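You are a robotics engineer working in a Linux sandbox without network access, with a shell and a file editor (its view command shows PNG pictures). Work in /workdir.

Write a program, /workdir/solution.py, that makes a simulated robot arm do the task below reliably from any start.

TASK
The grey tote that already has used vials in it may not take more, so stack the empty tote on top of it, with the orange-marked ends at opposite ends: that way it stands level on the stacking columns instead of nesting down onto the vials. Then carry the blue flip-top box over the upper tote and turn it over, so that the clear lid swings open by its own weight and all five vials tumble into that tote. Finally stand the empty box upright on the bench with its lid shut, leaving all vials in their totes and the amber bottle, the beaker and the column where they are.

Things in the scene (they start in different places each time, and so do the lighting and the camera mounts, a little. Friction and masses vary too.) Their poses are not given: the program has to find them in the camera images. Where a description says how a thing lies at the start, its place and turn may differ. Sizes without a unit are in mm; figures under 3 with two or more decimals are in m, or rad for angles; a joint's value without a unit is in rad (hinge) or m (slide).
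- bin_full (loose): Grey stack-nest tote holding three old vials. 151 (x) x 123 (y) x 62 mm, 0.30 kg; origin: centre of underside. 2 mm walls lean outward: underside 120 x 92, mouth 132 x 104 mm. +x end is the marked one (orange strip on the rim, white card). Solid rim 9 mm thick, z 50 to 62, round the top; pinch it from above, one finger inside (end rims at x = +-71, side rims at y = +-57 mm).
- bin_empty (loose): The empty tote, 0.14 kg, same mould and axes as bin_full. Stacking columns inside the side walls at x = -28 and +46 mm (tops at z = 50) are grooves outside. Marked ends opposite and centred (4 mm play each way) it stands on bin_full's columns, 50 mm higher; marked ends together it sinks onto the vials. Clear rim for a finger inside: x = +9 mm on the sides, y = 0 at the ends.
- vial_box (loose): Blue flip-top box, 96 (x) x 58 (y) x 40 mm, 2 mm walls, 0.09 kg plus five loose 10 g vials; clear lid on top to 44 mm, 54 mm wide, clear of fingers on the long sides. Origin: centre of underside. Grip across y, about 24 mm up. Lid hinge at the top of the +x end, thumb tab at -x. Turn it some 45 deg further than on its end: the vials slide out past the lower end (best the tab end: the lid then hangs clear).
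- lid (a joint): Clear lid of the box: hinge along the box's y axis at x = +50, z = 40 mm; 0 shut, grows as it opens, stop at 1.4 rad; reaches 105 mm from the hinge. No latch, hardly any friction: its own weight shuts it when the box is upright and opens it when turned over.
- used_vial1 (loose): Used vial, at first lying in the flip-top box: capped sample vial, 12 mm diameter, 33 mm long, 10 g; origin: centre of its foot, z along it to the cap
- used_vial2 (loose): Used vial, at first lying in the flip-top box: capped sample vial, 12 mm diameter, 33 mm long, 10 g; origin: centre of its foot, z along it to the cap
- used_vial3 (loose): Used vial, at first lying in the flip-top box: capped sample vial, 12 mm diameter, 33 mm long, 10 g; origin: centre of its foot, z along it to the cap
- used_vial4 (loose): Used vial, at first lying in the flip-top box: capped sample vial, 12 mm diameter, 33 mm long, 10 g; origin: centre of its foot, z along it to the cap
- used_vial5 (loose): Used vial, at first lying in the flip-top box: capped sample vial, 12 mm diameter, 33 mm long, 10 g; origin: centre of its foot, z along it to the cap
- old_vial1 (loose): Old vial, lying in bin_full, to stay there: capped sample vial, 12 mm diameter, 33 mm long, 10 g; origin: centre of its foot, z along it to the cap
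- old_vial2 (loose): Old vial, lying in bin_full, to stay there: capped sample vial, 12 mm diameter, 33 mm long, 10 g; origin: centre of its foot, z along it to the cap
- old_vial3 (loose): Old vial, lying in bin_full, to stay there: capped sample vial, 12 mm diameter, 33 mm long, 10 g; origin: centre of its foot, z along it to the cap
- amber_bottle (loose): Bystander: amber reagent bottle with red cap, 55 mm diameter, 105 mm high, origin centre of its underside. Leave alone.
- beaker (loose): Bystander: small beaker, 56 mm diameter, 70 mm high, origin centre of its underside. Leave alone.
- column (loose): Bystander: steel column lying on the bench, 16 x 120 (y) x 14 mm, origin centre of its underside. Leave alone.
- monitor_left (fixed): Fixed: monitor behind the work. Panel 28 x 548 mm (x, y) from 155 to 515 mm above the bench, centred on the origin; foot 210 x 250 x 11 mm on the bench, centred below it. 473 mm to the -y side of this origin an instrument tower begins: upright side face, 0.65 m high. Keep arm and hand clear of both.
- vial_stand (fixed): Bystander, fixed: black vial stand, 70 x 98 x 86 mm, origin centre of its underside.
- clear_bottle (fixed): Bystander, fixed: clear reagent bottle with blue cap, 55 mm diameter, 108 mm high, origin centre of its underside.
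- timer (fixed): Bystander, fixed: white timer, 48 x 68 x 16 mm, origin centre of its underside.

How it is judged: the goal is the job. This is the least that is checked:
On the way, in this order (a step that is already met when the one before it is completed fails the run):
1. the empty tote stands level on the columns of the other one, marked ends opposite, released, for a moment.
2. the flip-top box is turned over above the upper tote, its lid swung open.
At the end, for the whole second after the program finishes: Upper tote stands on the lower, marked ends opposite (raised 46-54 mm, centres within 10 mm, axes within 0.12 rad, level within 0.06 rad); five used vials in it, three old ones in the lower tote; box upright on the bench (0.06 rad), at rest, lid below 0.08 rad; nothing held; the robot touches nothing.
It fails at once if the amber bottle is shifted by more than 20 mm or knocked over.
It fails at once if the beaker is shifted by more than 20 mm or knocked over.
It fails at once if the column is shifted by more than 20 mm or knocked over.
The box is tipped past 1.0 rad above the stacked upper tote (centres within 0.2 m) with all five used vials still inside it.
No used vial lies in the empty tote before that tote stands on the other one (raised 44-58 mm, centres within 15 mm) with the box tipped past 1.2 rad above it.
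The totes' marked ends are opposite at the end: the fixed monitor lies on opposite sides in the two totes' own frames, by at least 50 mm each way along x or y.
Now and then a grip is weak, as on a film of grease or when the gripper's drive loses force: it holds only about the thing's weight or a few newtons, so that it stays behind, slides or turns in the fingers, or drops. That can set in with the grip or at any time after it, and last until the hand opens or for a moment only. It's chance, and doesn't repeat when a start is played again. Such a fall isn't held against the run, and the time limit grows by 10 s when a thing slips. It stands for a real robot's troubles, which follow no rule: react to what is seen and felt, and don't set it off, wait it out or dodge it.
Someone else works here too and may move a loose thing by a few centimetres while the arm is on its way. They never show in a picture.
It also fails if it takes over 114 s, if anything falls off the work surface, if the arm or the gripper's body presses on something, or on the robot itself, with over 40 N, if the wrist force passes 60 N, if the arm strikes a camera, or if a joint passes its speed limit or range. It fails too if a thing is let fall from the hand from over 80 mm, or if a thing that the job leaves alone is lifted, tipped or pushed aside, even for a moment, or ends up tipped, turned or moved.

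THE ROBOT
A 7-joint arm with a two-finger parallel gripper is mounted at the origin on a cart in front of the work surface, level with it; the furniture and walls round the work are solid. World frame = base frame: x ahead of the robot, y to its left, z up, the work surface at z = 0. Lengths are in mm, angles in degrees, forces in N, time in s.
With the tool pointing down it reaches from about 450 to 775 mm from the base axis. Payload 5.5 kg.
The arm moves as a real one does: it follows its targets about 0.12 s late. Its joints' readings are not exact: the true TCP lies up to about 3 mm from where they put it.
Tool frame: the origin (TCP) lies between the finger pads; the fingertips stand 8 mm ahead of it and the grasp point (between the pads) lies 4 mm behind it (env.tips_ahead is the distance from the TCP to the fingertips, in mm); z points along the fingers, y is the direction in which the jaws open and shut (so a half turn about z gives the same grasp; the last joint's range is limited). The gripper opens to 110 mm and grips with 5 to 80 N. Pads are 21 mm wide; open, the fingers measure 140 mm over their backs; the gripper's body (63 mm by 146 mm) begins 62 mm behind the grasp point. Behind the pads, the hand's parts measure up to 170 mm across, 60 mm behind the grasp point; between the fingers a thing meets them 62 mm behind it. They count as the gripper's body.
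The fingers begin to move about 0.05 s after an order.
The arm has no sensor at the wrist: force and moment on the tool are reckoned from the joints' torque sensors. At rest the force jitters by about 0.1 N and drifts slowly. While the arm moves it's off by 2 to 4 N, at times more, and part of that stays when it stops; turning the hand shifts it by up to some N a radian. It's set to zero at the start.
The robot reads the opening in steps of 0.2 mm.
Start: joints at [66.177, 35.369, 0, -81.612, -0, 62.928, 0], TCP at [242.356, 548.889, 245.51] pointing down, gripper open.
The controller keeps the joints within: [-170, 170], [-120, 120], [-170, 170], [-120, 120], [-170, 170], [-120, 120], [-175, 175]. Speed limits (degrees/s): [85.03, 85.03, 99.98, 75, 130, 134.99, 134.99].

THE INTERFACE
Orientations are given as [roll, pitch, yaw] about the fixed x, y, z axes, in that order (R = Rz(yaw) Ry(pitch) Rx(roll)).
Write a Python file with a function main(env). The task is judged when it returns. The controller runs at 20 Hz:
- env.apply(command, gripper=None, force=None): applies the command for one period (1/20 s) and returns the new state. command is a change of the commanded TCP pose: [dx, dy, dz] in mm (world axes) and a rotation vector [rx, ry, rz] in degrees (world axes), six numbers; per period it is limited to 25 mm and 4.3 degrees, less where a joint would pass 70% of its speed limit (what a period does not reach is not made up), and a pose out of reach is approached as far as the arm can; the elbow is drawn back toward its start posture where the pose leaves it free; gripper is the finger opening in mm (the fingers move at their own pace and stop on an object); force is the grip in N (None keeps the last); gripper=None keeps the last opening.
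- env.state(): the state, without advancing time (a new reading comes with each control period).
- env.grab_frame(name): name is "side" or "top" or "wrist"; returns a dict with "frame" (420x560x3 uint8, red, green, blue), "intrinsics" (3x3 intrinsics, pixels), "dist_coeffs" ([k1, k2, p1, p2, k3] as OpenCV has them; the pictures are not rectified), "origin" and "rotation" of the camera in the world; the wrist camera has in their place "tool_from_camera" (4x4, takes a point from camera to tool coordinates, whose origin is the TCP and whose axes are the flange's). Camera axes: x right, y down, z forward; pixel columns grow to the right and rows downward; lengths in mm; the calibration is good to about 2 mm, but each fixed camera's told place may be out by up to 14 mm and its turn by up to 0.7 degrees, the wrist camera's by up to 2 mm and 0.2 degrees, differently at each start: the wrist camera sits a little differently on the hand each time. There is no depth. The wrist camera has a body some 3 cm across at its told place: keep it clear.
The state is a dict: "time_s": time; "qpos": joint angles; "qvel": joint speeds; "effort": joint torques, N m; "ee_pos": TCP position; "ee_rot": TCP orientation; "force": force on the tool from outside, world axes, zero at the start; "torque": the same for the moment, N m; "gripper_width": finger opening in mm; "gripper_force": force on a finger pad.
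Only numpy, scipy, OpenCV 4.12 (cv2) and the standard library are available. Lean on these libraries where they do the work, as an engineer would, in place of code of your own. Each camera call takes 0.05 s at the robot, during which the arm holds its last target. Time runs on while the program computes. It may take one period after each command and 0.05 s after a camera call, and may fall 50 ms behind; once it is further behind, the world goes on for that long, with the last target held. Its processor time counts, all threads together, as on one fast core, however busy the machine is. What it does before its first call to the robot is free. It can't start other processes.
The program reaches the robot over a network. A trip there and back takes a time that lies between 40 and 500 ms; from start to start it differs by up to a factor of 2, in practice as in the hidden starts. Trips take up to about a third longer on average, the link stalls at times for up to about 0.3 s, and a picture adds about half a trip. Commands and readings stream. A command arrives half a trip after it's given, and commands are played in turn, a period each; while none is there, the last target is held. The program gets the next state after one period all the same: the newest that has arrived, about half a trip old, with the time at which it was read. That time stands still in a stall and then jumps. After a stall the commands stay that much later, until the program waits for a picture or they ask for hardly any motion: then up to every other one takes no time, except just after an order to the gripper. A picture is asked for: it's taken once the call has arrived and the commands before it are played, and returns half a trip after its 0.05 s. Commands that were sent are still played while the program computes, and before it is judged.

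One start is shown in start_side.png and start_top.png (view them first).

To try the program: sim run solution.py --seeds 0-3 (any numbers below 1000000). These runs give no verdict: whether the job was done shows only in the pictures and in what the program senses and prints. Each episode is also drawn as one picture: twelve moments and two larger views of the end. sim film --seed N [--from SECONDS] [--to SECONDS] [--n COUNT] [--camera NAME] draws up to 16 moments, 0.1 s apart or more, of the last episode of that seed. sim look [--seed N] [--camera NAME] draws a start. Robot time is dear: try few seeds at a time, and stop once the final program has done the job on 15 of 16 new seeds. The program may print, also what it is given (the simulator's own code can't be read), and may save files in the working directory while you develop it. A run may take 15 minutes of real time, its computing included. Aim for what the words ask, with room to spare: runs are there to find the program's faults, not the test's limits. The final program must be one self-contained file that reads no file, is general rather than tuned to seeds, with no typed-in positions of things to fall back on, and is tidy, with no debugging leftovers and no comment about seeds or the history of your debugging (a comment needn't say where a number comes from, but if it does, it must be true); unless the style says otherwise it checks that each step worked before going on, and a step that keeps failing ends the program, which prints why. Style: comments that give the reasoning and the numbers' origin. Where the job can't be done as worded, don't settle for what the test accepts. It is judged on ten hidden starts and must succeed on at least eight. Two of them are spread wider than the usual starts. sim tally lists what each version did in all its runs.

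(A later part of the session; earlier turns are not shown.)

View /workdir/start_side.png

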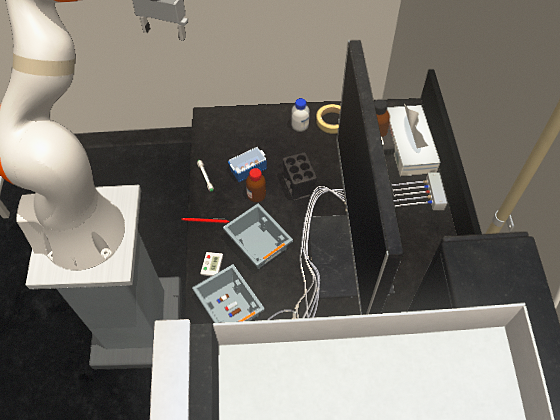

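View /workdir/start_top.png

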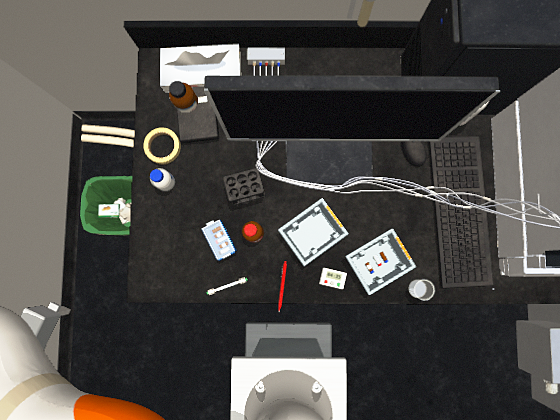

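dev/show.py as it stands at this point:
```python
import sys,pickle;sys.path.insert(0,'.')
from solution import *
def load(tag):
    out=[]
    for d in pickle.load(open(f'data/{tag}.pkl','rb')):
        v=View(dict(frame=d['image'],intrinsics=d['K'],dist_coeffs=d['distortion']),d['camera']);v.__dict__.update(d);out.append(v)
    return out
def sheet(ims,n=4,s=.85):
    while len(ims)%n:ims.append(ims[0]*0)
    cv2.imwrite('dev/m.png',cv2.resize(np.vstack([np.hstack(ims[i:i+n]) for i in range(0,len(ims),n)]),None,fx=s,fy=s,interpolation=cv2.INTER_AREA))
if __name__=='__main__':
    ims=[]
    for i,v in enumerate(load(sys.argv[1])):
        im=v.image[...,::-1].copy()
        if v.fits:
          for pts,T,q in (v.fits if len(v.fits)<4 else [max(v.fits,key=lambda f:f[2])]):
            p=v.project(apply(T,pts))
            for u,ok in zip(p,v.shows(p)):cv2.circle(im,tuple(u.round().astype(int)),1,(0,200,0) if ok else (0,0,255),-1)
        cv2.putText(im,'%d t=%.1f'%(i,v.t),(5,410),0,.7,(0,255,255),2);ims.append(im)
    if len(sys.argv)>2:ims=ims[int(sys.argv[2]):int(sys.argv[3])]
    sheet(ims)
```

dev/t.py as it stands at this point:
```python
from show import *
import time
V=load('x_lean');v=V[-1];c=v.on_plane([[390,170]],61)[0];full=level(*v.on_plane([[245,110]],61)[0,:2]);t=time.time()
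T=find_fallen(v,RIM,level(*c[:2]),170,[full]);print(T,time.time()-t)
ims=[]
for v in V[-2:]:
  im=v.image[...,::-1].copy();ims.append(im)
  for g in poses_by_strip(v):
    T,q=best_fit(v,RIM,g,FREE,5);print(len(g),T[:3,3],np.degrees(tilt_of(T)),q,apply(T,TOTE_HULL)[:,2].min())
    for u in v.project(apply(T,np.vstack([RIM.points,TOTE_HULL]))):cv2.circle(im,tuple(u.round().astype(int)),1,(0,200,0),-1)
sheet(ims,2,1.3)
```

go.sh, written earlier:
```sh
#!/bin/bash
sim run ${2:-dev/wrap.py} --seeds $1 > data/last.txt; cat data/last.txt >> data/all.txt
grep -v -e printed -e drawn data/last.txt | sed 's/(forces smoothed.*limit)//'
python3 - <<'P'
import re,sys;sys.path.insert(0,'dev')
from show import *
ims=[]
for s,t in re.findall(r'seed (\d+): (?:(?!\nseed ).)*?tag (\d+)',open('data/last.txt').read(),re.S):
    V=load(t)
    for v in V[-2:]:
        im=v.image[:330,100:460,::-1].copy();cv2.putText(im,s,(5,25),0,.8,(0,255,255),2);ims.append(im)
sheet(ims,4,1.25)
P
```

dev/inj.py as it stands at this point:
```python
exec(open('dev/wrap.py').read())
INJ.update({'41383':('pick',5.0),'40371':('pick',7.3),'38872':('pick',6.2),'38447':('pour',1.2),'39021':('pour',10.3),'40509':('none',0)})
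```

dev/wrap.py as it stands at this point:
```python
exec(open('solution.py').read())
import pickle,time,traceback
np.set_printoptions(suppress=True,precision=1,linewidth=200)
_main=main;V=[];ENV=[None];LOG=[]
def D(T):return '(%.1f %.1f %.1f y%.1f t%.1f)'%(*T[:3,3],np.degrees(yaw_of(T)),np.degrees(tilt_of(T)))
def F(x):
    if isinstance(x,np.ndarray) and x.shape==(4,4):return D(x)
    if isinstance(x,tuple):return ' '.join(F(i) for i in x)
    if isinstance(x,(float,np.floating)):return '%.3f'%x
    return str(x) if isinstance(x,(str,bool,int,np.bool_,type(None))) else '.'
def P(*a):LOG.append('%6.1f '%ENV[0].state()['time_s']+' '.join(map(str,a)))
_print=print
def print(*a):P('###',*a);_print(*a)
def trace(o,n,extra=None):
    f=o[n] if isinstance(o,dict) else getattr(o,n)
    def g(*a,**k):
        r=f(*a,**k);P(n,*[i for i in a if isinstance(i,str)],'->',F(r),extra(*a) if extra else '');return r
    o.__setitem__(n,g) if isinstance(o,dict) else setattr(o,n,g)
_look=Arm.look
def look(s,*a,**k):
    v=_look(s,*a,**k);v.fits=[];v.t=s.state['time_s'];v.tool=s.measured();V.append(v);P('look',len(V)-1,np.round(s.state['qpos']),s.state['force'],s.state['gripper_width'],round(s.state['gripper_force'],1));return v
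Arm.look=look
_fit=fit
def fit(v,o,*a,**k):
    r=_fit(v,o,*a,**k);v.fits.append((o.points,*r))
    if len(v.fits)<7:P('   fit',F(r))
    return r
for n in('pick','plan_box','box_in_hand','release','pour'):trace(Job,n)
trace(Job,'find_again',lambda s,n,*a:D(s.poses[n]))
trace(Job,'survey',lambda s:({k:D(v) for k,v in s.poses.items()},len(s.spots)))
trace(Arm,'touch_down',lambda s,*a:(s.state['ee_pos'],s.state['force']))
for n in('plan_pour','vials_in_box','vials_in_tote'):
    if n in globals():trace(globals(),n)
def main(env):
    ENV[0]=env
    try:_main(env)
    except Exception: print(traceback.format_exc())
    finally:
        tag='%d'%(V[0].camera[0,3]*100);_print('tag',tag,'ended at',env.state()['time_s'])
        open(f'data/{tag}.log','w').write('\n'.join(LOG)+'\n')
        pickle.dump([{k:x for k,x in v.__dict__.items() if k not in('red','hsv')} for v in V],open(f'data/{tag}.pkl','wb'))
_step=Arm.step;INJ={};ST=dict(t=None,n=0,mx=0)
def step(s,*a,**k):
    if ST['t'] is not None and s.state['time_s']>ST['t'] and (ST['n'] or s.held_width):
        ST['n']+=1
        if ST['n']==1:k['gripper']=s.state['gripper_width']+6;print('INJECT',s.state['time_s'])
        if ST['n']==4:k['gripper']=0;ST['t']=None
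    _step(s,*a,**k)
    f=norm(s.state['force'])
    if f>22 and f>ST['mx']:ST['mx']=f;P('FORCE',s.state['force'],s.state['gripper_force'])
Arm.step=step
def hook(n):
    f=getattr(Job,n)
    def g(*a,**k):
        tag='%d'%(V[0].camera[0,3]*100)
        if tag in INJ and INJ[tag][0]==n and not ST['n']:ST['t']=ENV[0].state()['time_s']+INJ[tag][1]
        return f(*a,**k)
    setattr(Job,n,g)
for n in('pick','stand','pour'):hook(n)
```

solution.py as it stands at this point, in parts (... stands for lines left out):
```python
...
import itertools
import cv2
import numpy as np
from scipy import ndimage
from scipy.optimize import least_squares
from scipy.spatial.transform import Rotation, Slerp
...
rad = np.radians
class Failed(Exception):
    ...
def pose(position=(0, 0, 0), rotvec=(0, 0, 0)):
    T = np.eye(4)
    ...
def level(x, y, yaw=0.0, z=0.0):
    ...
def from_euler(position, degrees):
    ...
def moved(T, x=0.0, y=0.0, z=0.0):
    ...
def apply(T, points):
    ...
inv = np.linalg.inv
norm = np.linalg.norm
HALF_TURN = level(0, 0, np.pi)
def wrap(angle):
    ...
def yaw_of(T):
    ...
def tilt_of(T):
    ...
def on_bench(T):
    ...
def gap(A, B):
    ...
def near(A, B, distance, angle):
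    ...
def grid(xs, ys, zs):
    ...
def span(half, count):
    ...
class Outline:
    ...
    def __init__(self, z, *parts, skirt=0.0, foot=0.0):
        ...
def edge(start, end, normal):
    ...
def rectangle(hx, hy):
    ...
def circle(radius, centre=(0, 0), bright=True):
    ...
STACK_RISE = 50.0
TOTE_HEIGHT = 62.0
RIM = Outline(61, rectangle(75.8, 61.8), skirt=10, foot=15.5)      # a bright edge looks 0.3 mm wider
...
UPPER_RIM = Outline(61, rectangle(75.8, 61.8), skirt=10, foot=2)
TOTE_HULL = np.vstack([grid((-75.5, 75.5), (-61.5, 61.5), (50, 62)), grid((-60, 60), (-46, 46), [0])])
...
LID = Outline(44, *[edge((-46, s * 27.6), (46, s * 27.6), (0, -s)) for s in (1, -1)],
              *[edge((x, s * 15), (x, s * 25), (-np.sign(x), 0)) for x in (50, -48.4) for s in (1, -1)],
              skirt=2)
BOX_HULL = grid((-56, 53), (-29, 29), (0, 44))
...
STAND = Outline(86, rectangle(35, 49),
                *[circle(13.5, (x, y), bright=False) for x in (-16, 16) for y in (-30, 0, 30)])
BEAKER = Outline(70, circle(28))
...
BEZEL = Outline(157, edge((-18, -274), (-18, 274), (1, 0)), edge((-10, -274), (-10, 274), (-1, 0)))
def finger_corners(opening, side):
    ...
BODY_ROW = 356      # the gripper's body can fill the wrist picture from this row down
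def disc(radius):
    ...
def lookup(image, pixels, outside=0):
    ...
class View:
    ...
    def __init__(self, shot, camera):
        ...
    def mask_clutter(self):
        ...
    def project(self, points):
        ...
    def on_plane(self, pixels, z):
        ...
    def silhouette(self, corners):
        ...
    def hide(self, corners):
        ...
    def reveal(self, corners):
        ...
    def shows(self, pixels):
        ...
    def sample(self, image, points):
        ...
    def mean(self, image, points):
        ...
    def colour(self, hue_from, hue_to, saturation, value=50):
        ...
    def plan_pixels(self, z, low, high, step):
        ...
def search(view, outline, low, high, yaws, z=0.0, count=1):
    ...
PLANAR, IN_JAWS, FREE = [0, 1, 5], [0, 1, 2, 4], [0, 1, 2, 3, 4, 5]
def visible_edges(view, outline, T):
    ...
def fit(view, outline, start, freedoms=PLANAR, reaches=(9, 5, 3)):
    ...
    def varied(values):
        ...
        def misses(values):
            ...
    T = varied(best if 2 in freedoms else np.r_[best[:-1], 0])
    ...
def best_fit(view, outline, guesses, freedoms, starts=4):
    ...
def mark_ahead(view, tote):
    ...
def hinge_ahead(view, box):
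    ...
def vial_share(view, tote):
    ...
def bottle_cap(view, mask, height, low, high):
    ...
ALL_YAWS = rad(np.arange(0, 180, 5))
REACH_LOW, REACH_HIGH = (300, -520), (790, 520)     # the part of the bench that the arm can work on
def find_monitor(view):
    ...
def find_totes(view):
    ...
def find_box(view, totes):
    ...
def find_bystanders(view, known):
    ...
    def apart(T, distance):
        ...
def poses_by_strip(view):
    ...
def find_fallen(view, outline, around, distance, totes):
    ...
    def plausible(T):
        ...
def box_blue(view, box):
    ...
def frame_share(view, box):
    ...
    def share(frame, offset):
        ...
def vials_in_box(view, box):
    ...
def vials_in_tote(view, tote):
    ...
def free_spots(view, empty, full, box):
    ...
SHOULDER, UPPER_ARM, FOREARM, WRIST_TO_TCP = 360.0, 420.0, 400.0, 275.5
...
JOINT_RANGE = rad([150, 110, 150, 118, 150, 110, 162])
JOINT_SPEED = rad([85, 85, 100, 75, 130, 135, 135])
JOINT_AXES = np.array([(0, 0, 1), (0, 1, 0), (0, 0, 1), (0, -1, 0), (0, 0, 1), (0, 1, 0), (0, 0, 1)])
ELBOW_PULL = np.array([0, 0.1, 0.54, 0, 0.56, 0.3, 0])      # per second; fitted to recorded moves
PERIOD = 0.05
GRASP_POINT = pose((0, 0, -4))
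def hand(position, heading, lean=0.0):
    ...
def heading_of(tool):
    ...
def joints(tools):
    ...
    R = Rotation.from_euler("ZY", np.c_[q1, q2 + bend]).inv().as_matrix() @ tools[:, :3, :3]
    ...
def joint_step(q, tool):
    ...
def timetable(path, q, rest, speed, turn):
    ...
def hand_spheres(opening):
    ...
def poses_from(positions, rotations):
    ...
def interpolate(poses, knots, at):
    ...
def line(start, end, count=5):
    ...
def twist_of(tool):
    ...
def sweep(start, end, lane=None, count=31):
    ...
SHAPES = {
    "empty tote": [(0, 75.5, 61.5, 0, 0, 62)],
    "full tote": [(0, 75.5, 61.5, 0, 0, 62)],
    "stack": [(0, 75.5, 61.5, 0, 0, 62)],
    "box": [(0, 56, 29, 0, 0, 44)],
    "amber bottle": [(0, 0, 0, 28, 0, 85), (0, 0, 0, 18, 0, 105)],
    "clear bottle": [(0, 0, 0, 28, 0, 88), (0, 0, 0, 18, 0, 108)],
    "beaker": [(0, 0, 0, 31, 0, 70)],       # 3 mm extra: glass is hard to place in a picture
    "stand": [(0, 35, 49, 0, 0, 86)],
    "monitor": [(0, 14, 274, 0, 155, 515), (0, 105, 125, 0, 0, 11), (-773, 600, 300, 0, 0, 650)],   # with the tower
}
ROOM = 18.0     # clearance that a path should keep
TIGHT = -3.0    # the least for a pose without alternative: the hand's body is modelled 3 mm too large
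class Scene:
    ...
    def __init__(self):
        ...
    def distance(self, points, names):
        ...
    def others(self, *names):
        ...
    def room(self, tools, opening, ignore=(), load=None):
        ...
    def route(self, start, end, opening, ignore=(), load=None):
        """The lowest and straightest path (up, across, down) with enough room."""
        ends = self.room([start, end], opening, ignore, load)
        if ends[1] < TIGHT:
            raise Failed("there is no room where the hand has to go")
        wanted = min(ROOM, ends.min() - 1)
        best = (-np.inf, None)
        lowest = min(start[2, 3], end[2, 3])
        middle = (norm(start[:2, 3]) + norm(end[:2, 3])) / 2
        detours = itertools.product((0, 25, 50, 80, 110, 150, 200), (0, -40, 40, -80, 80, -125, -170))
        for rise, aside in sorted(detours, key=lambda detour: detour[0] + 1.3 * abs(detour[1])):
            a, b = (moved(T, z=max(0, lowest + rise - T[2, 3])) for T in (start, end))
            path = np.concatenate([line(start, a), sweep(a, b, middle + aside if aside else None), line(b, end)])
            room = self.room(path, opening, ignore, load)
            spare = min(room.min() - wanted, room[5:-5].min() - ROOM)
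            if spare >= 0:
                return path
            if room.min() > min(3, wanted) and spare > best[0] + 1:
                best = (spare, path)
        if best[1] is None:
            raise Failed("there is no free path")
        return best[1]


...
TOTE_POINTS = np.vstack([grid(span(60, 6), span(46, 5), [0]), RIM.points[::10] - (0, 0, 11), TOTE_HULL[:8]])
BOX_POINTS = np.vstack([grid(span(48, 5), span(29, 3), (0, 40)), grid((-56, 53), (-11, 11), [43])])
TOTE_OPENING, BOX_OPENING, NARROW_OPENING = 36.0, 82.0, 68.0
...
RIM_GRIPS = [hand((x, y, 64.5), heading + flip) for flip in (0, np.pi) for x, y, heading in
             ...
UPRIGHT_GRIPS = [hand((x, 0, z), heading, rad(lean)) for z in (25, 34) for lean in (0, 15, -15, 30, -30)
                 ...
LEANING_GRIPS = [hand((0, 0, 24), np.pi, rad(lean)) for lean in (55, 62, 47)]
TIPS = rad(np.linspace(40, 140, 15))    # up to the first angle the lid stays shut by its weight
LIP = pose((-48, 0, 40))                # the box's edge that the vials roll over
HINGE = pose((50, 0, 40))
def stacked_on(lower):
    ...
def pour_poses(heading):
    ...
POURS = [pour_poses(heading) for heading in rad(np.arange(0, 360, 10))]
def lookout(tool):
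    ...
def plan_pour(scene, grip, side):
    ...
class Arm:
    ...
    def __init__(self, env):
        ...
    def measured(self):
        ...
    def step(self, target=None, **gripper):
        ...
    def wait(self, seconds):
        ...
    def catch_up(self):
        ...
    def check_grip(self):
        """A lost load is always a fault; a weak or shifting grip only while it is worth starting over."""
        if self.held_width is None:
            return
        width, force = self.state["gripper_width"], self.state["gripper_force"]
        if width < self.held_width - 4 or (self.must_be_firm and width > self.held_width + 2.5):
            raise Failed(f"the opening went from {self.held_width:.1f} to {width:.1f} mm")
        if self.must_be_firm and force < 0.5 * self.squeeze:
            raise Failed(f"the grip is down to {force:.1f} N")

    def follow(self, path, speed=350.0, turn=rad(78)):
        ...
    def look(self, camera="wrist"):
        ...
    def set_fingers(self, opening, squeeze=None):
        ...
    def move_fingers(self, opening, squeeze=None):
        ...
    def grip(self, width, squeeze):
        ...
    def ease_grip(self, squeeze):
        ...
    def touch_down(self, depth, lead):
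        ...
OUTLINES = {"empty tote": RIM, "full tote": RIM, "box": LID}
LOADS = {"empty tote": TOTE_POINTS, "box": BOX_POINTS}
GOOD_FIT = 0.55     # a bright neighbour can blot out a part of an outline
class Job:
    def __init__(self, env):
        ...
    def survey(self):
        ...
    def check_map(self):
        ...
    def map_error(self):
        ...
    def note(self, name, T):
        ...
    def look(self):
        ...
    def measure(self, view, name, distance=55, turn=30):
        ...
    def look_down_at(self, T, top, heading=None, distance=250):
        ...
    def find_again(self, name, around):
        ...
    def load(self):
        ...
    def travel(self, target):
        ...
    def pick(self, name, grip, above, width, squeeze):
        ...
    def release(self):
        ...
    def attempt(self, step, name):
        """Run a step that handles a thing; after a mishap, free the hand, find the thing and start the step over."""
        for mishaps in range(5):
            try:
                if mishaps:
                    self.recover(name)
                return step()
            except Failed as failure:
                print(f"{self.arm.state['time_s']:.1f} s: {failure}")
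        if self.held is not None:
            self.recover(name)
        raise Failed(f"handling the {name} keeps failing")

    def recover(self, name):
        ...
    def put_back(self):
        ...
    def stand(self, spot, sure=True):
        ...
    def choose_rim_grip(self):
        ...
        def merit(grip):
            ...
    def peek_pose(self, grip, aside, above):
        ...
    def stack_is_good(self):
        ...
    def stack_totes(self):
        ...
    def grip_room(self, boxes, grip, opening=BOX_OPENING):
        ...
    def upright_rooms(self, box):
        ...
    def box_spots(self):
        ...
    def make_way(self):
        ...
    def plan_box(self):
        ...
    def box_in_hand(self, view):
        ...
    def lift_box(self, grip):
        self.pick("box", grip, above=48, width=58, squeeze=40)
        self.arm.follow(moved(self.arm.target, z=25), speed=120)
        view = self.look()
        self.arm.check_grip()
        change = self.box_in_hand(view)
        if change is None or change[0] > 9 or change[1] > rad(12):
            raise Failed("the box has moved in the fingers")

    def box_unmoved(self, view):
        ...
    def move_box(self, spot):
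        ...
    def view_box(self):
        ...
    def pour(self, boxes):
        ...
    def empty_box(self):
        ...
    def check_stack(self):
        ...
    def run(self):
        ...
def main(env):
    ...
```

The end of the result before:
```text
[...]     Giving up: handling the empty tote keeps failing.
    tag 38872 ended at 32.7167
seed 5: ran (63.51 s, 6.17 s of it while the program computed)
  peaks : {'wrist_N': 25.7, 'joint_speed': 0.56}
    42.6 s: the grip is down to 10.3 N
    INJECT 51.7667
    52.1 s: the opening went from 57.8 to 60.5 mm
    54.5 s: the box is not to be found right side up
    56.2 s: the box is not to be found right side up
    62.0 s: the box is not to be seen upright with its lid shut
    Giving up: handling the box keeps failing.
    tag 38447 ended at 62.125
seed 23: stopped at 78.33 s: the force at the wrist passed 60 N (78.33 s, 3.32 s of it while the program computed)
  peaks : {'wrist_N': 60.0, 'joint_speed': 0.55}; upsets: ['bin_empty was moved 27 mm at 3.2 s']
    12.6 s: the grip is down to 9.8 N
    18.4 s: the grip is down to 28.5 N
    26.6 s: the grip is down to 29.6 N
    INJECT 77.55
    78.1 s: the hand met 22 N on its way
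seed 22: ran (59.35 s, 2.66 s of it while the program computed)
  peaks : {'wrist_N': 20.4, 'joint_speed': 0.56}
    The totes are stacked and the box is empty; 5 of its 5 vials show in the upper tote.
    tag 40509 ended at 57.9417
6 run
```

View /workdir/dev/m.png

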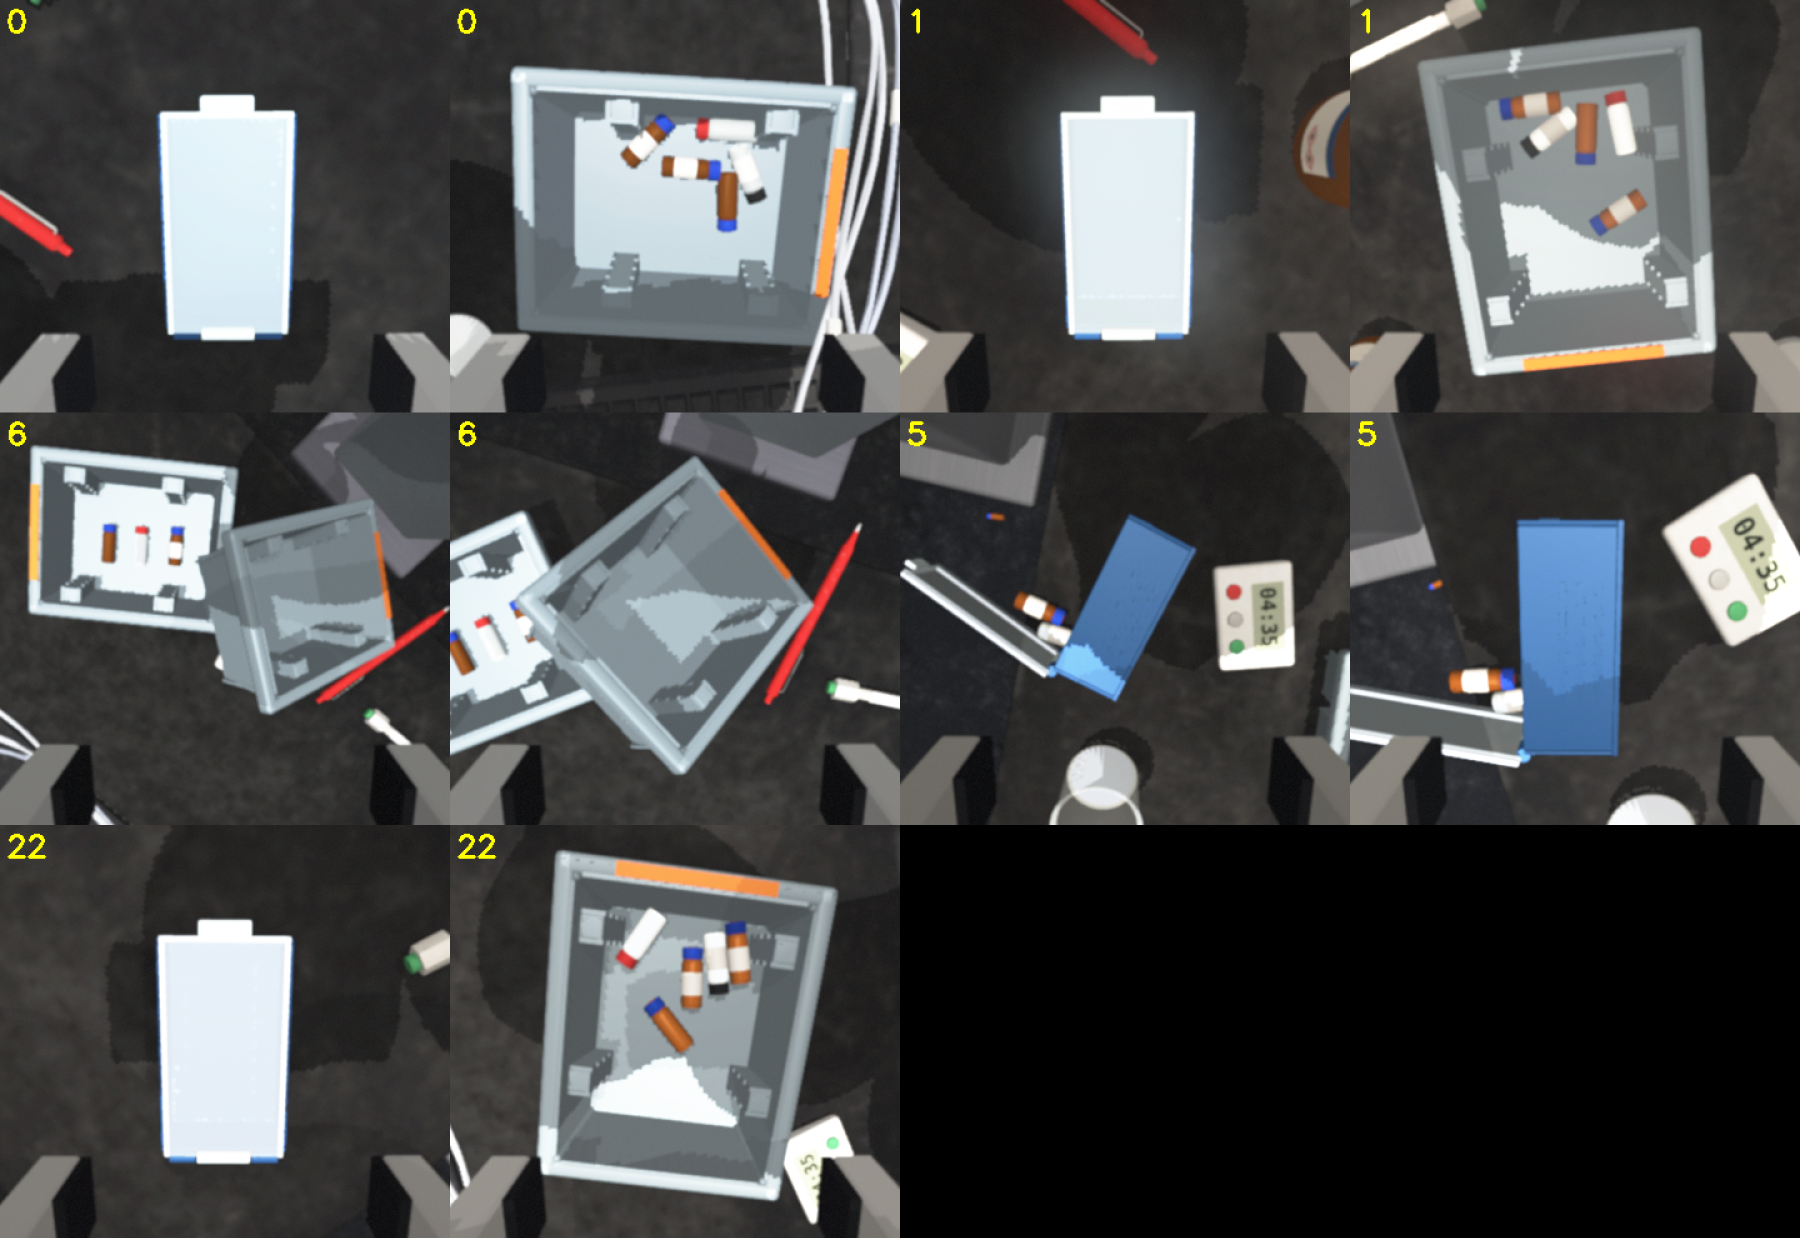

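```bash
cd /workdir; grep -B4 -A3 'grip is down to 22' data/41383.log; grep -v '  fit' data/40371.log | sed -n 8,48p | cut -c1-130
python3 - <<'E'
s=open('dev/wrap.py').read()
s=s.replace("    f=norm(s.state['force'])\n","    f=norm(s.state['force']);g=round(s.state['gripper_force'])\n    if abs(g-ST.get('g',0))>2:ST['g']=g;P('     g',g,round(s.state['gripper_width'],1),'%.2f'%s.state['time_s'])\n")
open('dev/wrap.py','w').write(s)
exec(open('dev/ed.py').read())
R("        for rise, aside in sorted(detours, key=lambda detour: detour[0] + 1.3 * abs(detour[1])):","        swerving = 1.3 if load is None else 3.5     # a load that fell on a detour could land out of reach\n        for rise, aside in sorted(detours, key=lambda detour: detour[0] + swerving * abs(detour[1])):")
R("width=58, squeeze=40","width=58, squeeze=25");R("force < 0.5 * self.squeeze","force < 0.7 * self.squeeze");R("mishaps in range(5)","mishaps in range(7)")
W()
E
dev/go.sh 200-207; for t in $(grep -o 'tag [0-9]*' data/last.txt | cut -c5-); do echo $t; grep -e '   g ' -e '###' data/$t.log | awk '$2=="g"{printf "%s@%s ",$3,$5;if($3==0)print "";next}{printf "[ALARM] "}'; done
```

View /workdir/dev/m.png

```text
  10.6    fit (444.4 302.3 0.0 y104.5 t0.0) 1.000
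  12.1 look 4 [ 26.  48.  10. -87. -11.  46. -64.] [-4.2 -0.6 -0.8] 36.058 0.0
  12.1    fit (443.9 302.3 0.0 y104.6 t0.0) 0.944
  13.4 pick empty tote -> None 
  13.5 ### 13.5 s: the grip is down to 22.6 N
  15.0 release -> None 
  16.5 look 5 [ 30.  32.   3. -98.  -2.  50. -71.] [-5.5 -0.2 -0.5] 36.058 0.0
  16.5    fit (446.7 302.7 0.0 y104.6 t0.0) 1.000
  12.1 look 5 [-11.  44.  -4. -94.   4.  42.  10.] [-6.6  0.6 -2.2] 9.922 58.8
  15.0 look 6 [  23.   35.    1. -100.   -1.   45.   46.] [-6.1  1.5 -0.5] 9.922 58.8
  15.3 ### INJECT 15.3333
  15.7 ### 15.7 s: the opening went from 9.9 to 12.6 mm
  18.4 look 7 [ 25.  15.  -1. -99.   0.  66.  51.] [-6.   0.6  0.4] 82.038 0.0
  21.0 look 8 [  26.   21.   -0. -101.    0.   58.   53.] [-7.   0.7  0.5] 82.038 0.0
  22.2 find_again empty tote -> None (454.4 182.8 54.5 y160.9 t18.9)
  23.3 look 9 [  25.   23.    1. -104.   -1.   54.   45.] [-6.3  2.2  1.2] 36.058 0.0
  24.8 look 10 [ 31.  36.  -5. -99. -11.  60.  53.] [-4.8  3.2  1.6] 36.058 0.0
  26.2 pick empty tote -> None 
  27.4 look 11 [  31.   35.   -6. -100.  -11.   60.   52.] [-5.3  2.5 -0.6] 0.484 0.0
  27.4 ### 27.4 s: the opening went from 10.2 to 0.5 mm
  30.0 look 12 [ 25.  14.  -2. -99.   1.  66.  40.] [-6.1  0.4 -1.1] 82.038 0.0
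  32.6 look 13 [  26.   20.   -1. -102.    0.   58.   42.] [-6.7  1.4  1.1] 82.038 0.0
  33.7 find_again empty tote -> None (453.0 177.8 56.4 y-19.1 t20.2)
  34.8 look 14 [  26.   23.   -1. -104.    1.   54.   43.] [-6.3  1.1  1.2] 36.058 0.0
  36.2 look 15 [ 31.  38.  -6. -96. -11.  62.  51.] [-5.9  2.7  2.6] 36.058 0.0
  37.7 pick empty tote -> None 
  38.9 look 16 [ 30.  37.  -7. -97. -11.  62.  50.] [-4.9  3.6  0.4] 9.922 58.3
  40.7 look 17 [  25.   35.   -0. -101.    0.   45.   43.] [-6.2  2.1  0.1] 8.954 59.8
  42.0 FORCE [-6.7 -0.3 33.7] 60.81744256429374
  42.0 FORCE [-7.1  0.4 36.1] 60.99455384770408
  44.1 FORCE [-11.5  -7.5  37.3] 60.684783845208585
  44.2 FORCE [-12.8  -8.8  44.6] 60.919720816018526
  44.2 FORCE [-13.8  -9.8  48.6] 61.05290223385964
  44.2 touch_down -> True (array([456.9, 159.8, 125.2]), array([-13.8,  -9.8,  48.6]))
  44.2 ### 44.2 s: the tote has come down on the lower rim
  44.3 FORCE [-13.7 -10.3  49.4] 61.07602416232112
  44.3 FORCE [-14.2 -11.1  51.5] 61.141122713652294
  52.5 touch_down -> True (array([ 492.4, -235.3,   65.9]), array([-10. ,   0.4,  17.3]))
  53.8 release -> None 
  55.1 look 18 [ -18.   31.   -1. -100.    0.   49.    8.] [-6.1  3.1 -0.9] 36.058 0.0
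  56.7 look 19 [-14.  44.   0. -95.  -0.  42.  12.] [-5.8  1.6 -0.1] 36.058 0.0
  58.1 pick empty tote -> None 
  59.3 look 20 [-14.  44.   0. -95.  -0.  42.  12.] [-7.2  1.7 -2.5] 9.922 58.8
  62.2 look 21 [  22.   35.    3. -100.   -3.   45.   47.] [-6.1  1.2  0.3] 9.922 58.8
  69.4 touch_down -> True (array([491. , 266.3, 110.5]), array([-8.1,  0.3, 12.3]))
  70.7 release -> None 
  72.0 look 22 [  28.   25.   -1. -103.    0.   52.   49.] [-5.6  2.5  0. ] 36.058 0.0
  73.9 look 23 [  4.  44.   6. -86.  -6.  51. -12.] [-2.3 -0.  -0.4] 82.038 0.0
  74.0 plan_pour -> 24.691 . 
seed 200: ran (55.79 s, 2.51 s of it while the program computed)
  peaks : {'wrist_N': 22.77, 'joint_speed': 0.55}
    The totes are stacked and the box is empty; 5 of its 5 vials show in the upper tote.
    tag 39883 ended at 54.375
seed 201: ran (62.08 s, 2.79 s of it while the program computed)
  peaks : {'wrist_N': 16.14, 'joint_speed': 0.56}
    The totes are stacked and the box is empty; 5 of its 5 vials show in the upper tote.
    tag 37407 ended at 60.7083
seed 202: ran (63.22 s, 2.9 s of it while the program computed)
  peaks : {'wrist_N': 48.32, 'joint_speed': 0.56}
    The totes are stacked and the box is empty; 5 of its 5 vials show in the upper tote.
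    tag 40776 ended at 61.8
seed 203: ran (62.96 s, 2.97 s of it while the program computed)
  peaks : {'wrist_N': 28.14, 'joint_speed': 0.56}; upsets: ['bin_empty was moved 23 mm at 7.2 s']
    The totes are stacked and the box is empty; 5 of its 5 vials show in the upper tote.
    tag 37746 ended at 61.5833
seed 204: ran (66.05 s, 3.08 s of it while the program computed)
  peaks : {'wrist_N': 15.15, 'joint_speed': 0.56}
    The totes are stacked and the box is empty; 5 of its 5 vials show in the upper tote.
    tag 38127 ended at 64.675
seed 205: ran (70.21 s, 3.62 s of it while the program computed)
  peaks : {'wrist_N': 20.04, 'joint_speed': 0.55}; upsets: ['bin_empty was moved 21 mm at 5.6 s']
    30.8 s: the grip is down to 9.7 N
    The totes are stacked and the box is empty; 5 of its 5 vials show in the upper tote.
    tag 38154 ended at 68.8167
seed 206: ran (111.04 s, 4.53 s of it while the program computed)
  peaks : {'wrist_N': 20.23, 'joint_speed': 0.56}; upsets: ['bin_empty was moved 22 mm at 5.7 s']
    38.8 s: the box has moved in the fingers
    49.8 s: the box has moved in the fingers
    60.1 s: the grip is down to 12.2 N
    70.8 s: the box has moved in the fingers
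    81.8 s: the box has moved in the fingers
    The totes are stacked and the box is empty; 5 of its 5 vials show in the upper tote.
    tag 39672 ended at 109.675
seed 207: ran (70.06 s, 3.05 s of it while the program computed)
  peaks : {'wrist_N': 14.83, 'joint_speed': 0.55}; upsets: ['bin_empty was moved 16 mm at 3.9 s']
    The totes are stacked and the box is empty; 5 of its 5 vials show in the upper tote.
    tag 36943 ended at 68.6917
8 run
39883
60@10.63 30@23.80 0@23.84 
25@32.74 7@47.27 30@49.38 0@49.42 
[ALARM] 37407
60@10.39 30@21.94 0@22.00 
25@29.23 7@33.31 0@35.20 
25@40.56 7@53.89 30@55.77 0@55.82 
[ALARM] 40776
60@11.05 30@23.54 0@23.59 
25@30.57 7@33.30 30@35.53 0@35.58 
25@41.35 7@54.52 30@57.00 0@57.04 
[ALARM] 37746
60@10.40 30@23.41 0@23.46 
25@30.90 7@34.39 0@36.30 
25@42.13 7@55.11 30@57.07 0@57.16 
[ALARM] 38127
60@13.24 31@26.07 0@26.16 
25@34.98 7@39.02 30@40.87 0@40.92 
25@46.30 7@58.70 30@60.50 0@60.55 
[ALARM] 38154
60@11.20 30@22.68 0@22.71 
25@30.57 10@30.77 [ALARM] 7@30.80 0@31.37 
25@36.65 7@40.87 30@42.98 0@43.06 
25@48.91 7@62.01 10@64.06 0@64.12 
[ALARM] 39672
60@10.74 30@19.75 0@19.79 
25@27.68 7@30.52 30@32.36 0@32.42 
25@37.62 [ALARM] 7@40.88 30@42.67 0@42.74 
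25@48.62 [ALARM] 7@51.87 30@53.71 0@53.75 
25@59.70 12@60.14 [ALARM] 25@60.31 7@62.19 30@63.68 0@63.73 
3@69.61 25@69.66 [ALARM] 7@72.89 30@74.68 0@74.73 
3@80.57 25@80.61 [ALARM] 7@83.90 30@85.76 0@85.79 
25@91.67 20@91.92 25@92.27 7@103.97 30@105.56 0@105.62 
[ALARM] 36943
60@12.17 30@24.29 0@24.33 
25@30.94 7@34.51 30@36.81 0@36.88 
25@42.31 7@61.63 30@63.81 0@63.89 
[ALARM]
```

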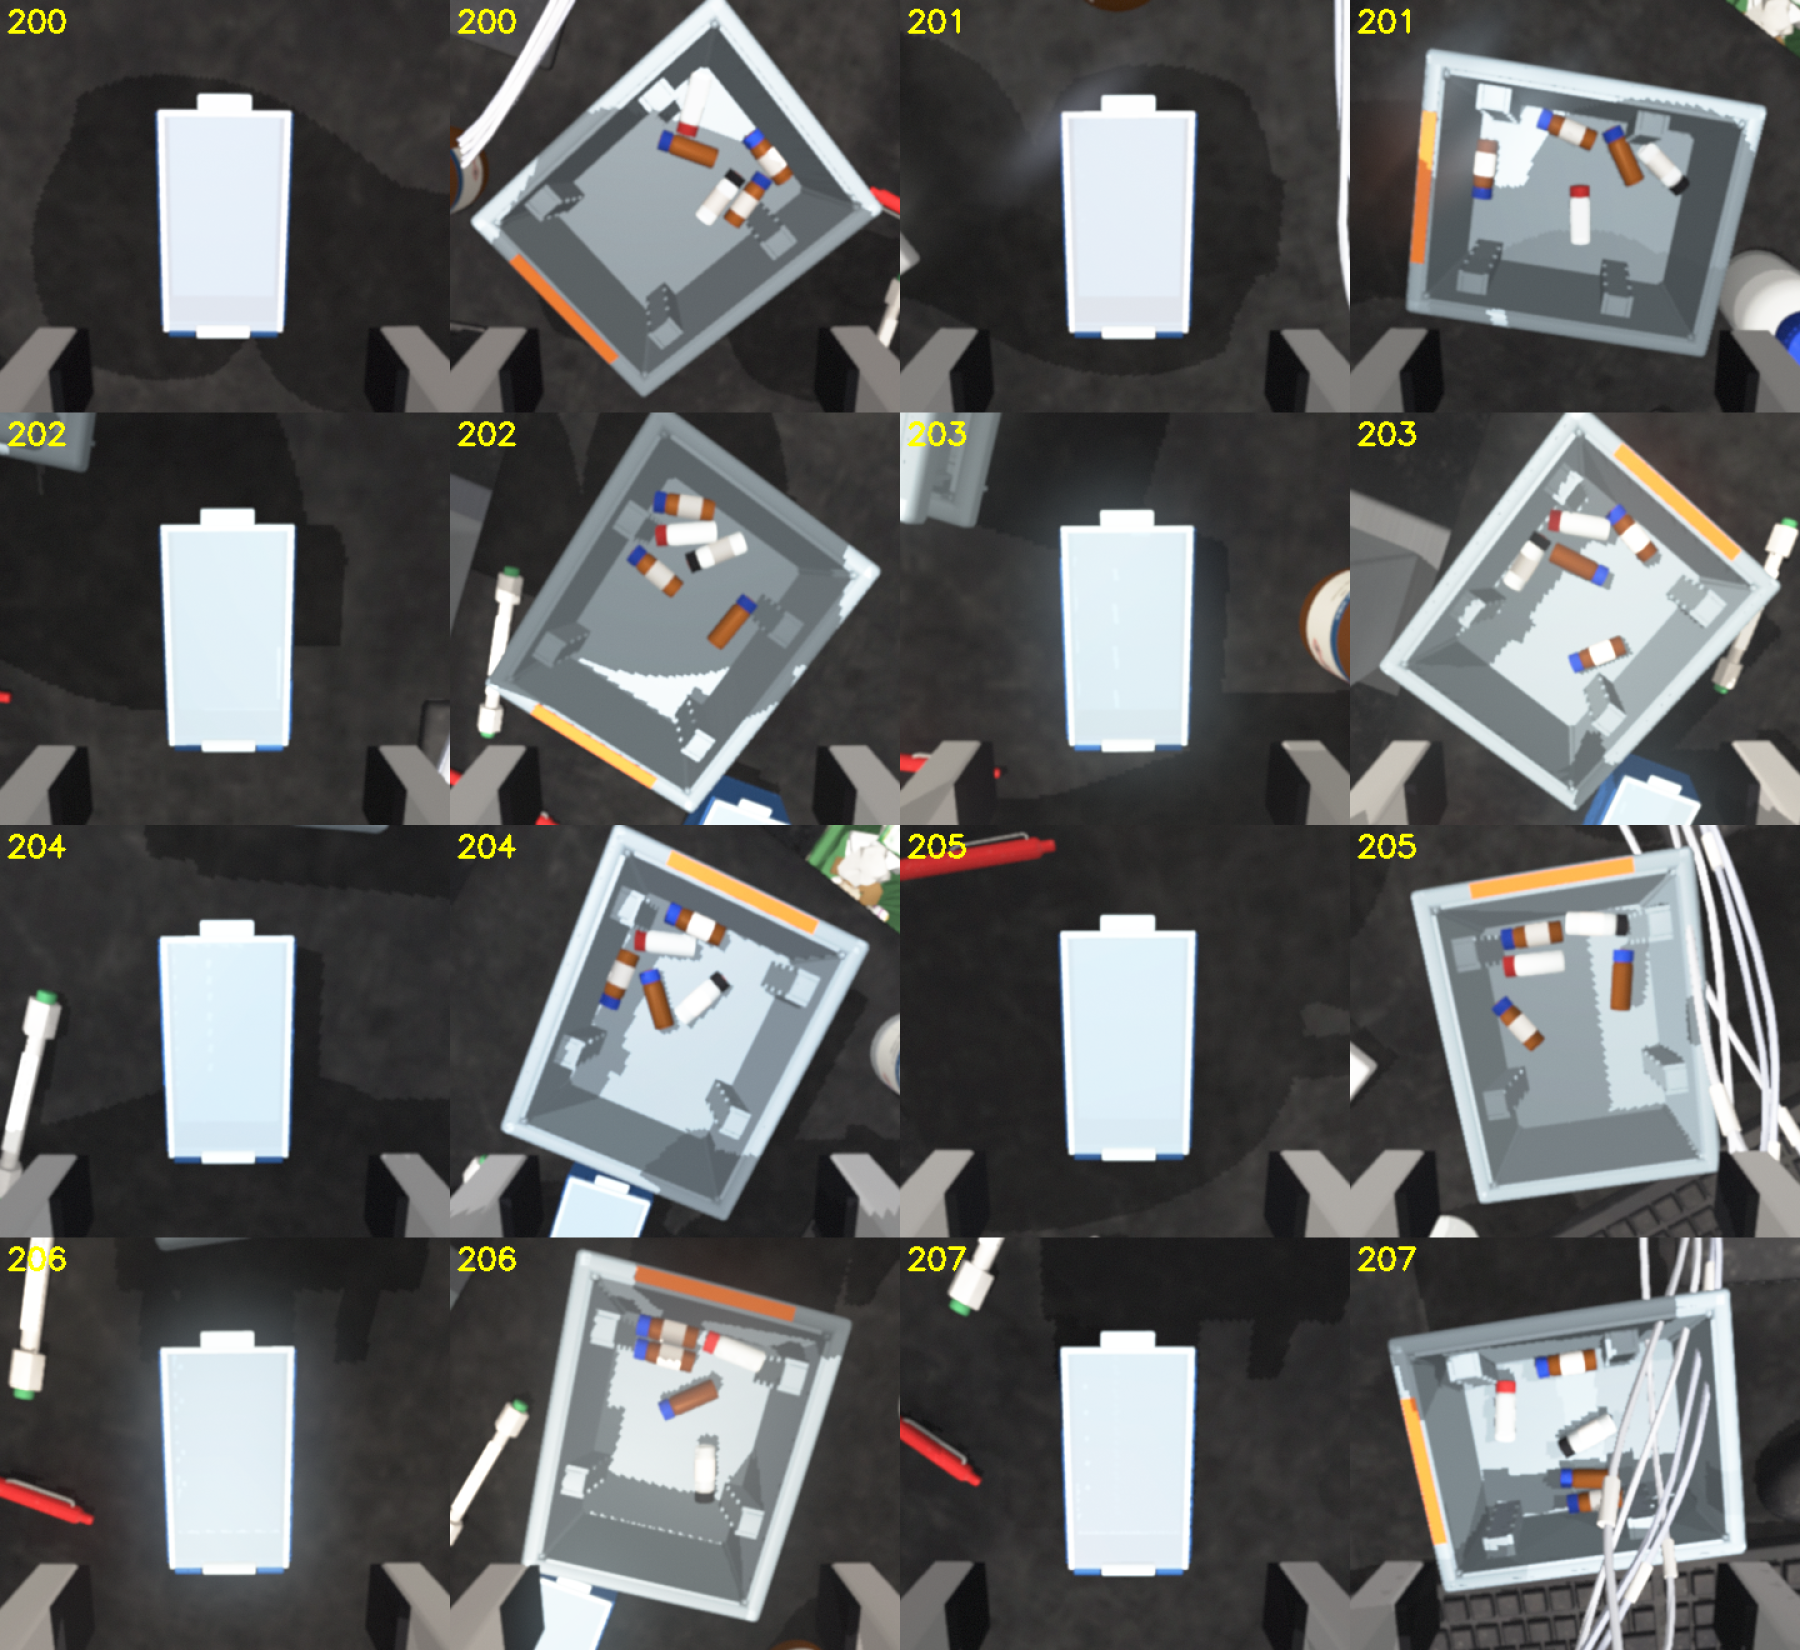

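```bash
cd /workdir; grep -e FORCE -e touch -e box_in data/40776.log; grep -B9 -m1 '###' data/39672.log; grep vials_in data/36943.log
cat > dev/t.py <<'E'
from show import *
ims=[]
for tag,t in((39672,38.7),(39672,36.3),(36943,52.3),(40776,31.7)):
    v=min(load(tag),key=lambda v:abs(v.t-t));im=v.image[...,::-1].copy();ims.append(im.copy());im[v.solid==0]//=4;im[v.hidden>0,2]=200;ims.append(im)
    for pts,T,q in v.fits[:1]:
      for u in v.project(apply(T,pts)):cv2.circle(im,tuple(u.round().astype(int)),1,(0,200,0),-1)
sheet(ims)
E
python3 dev/t.py
```

View /workdir/dev/m.png

```text
  23.1 touch_down -> True (array([382.6, 207.5, 110.1]), array([-6. , -0.6, 18.4]))
  23.1 FORCE [-6.7 -1.  23.6] 60.86331585422158
  23.2 FORCE [-8.5 -1.8 31.6] 61.129474164918065
  23.2 FORCE [-9.5 -2.  35. ] 61.24200485413894
  31.9 box_in_hand -> 0.556 0.000 
  35.2 touch_down -> True (array([538.6,  48.7,  20.6]), array([-4.2,  0.9, 12.7]))
  42.8 box_in_hand -> 0.491 0.000 
  53.8 box_in_hand -> 0.040 0.000 
  56.6 touch_down -> True (array([538.4,  52.7,  21.4]), array([-2.4, -3.4, 13.9]))
  37.6      g 25 57.8 37.62
  37.8 pick box -> None 
  38.8 look 13 [ -32.   65.   24.  -90.   27.   62. -141.] [ 0.9  1.2 -1.1] 57.838 25.0
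  38.8    fit (483.1 69.9 25.0 y-75.1 t0.0) 0.500
  38.9    fit (483.1 69.9 25.6 y-75.1 t0.2) 0.500
  38.9    fit (480.2 80.7 25.1 y-75.1 t0.2) 0.250
  39.0    fit (483.1 69.9 25.6 y-75.1 t0.1) 0.500
  39.0    fit (478.8 85.8 25.7 y-75.1 t0.1) 0.500
  39.0 box_in_hand -> None 
  39.0 ### 38.8 s: the box has moved in the fingers
  51.9 vials_in_box -> 0.074 
  58.2 vials_in_box -> 0.074 
  66.6 vials_in_box -> 0.000 
  68.7 vials_in_tote -> 5
```

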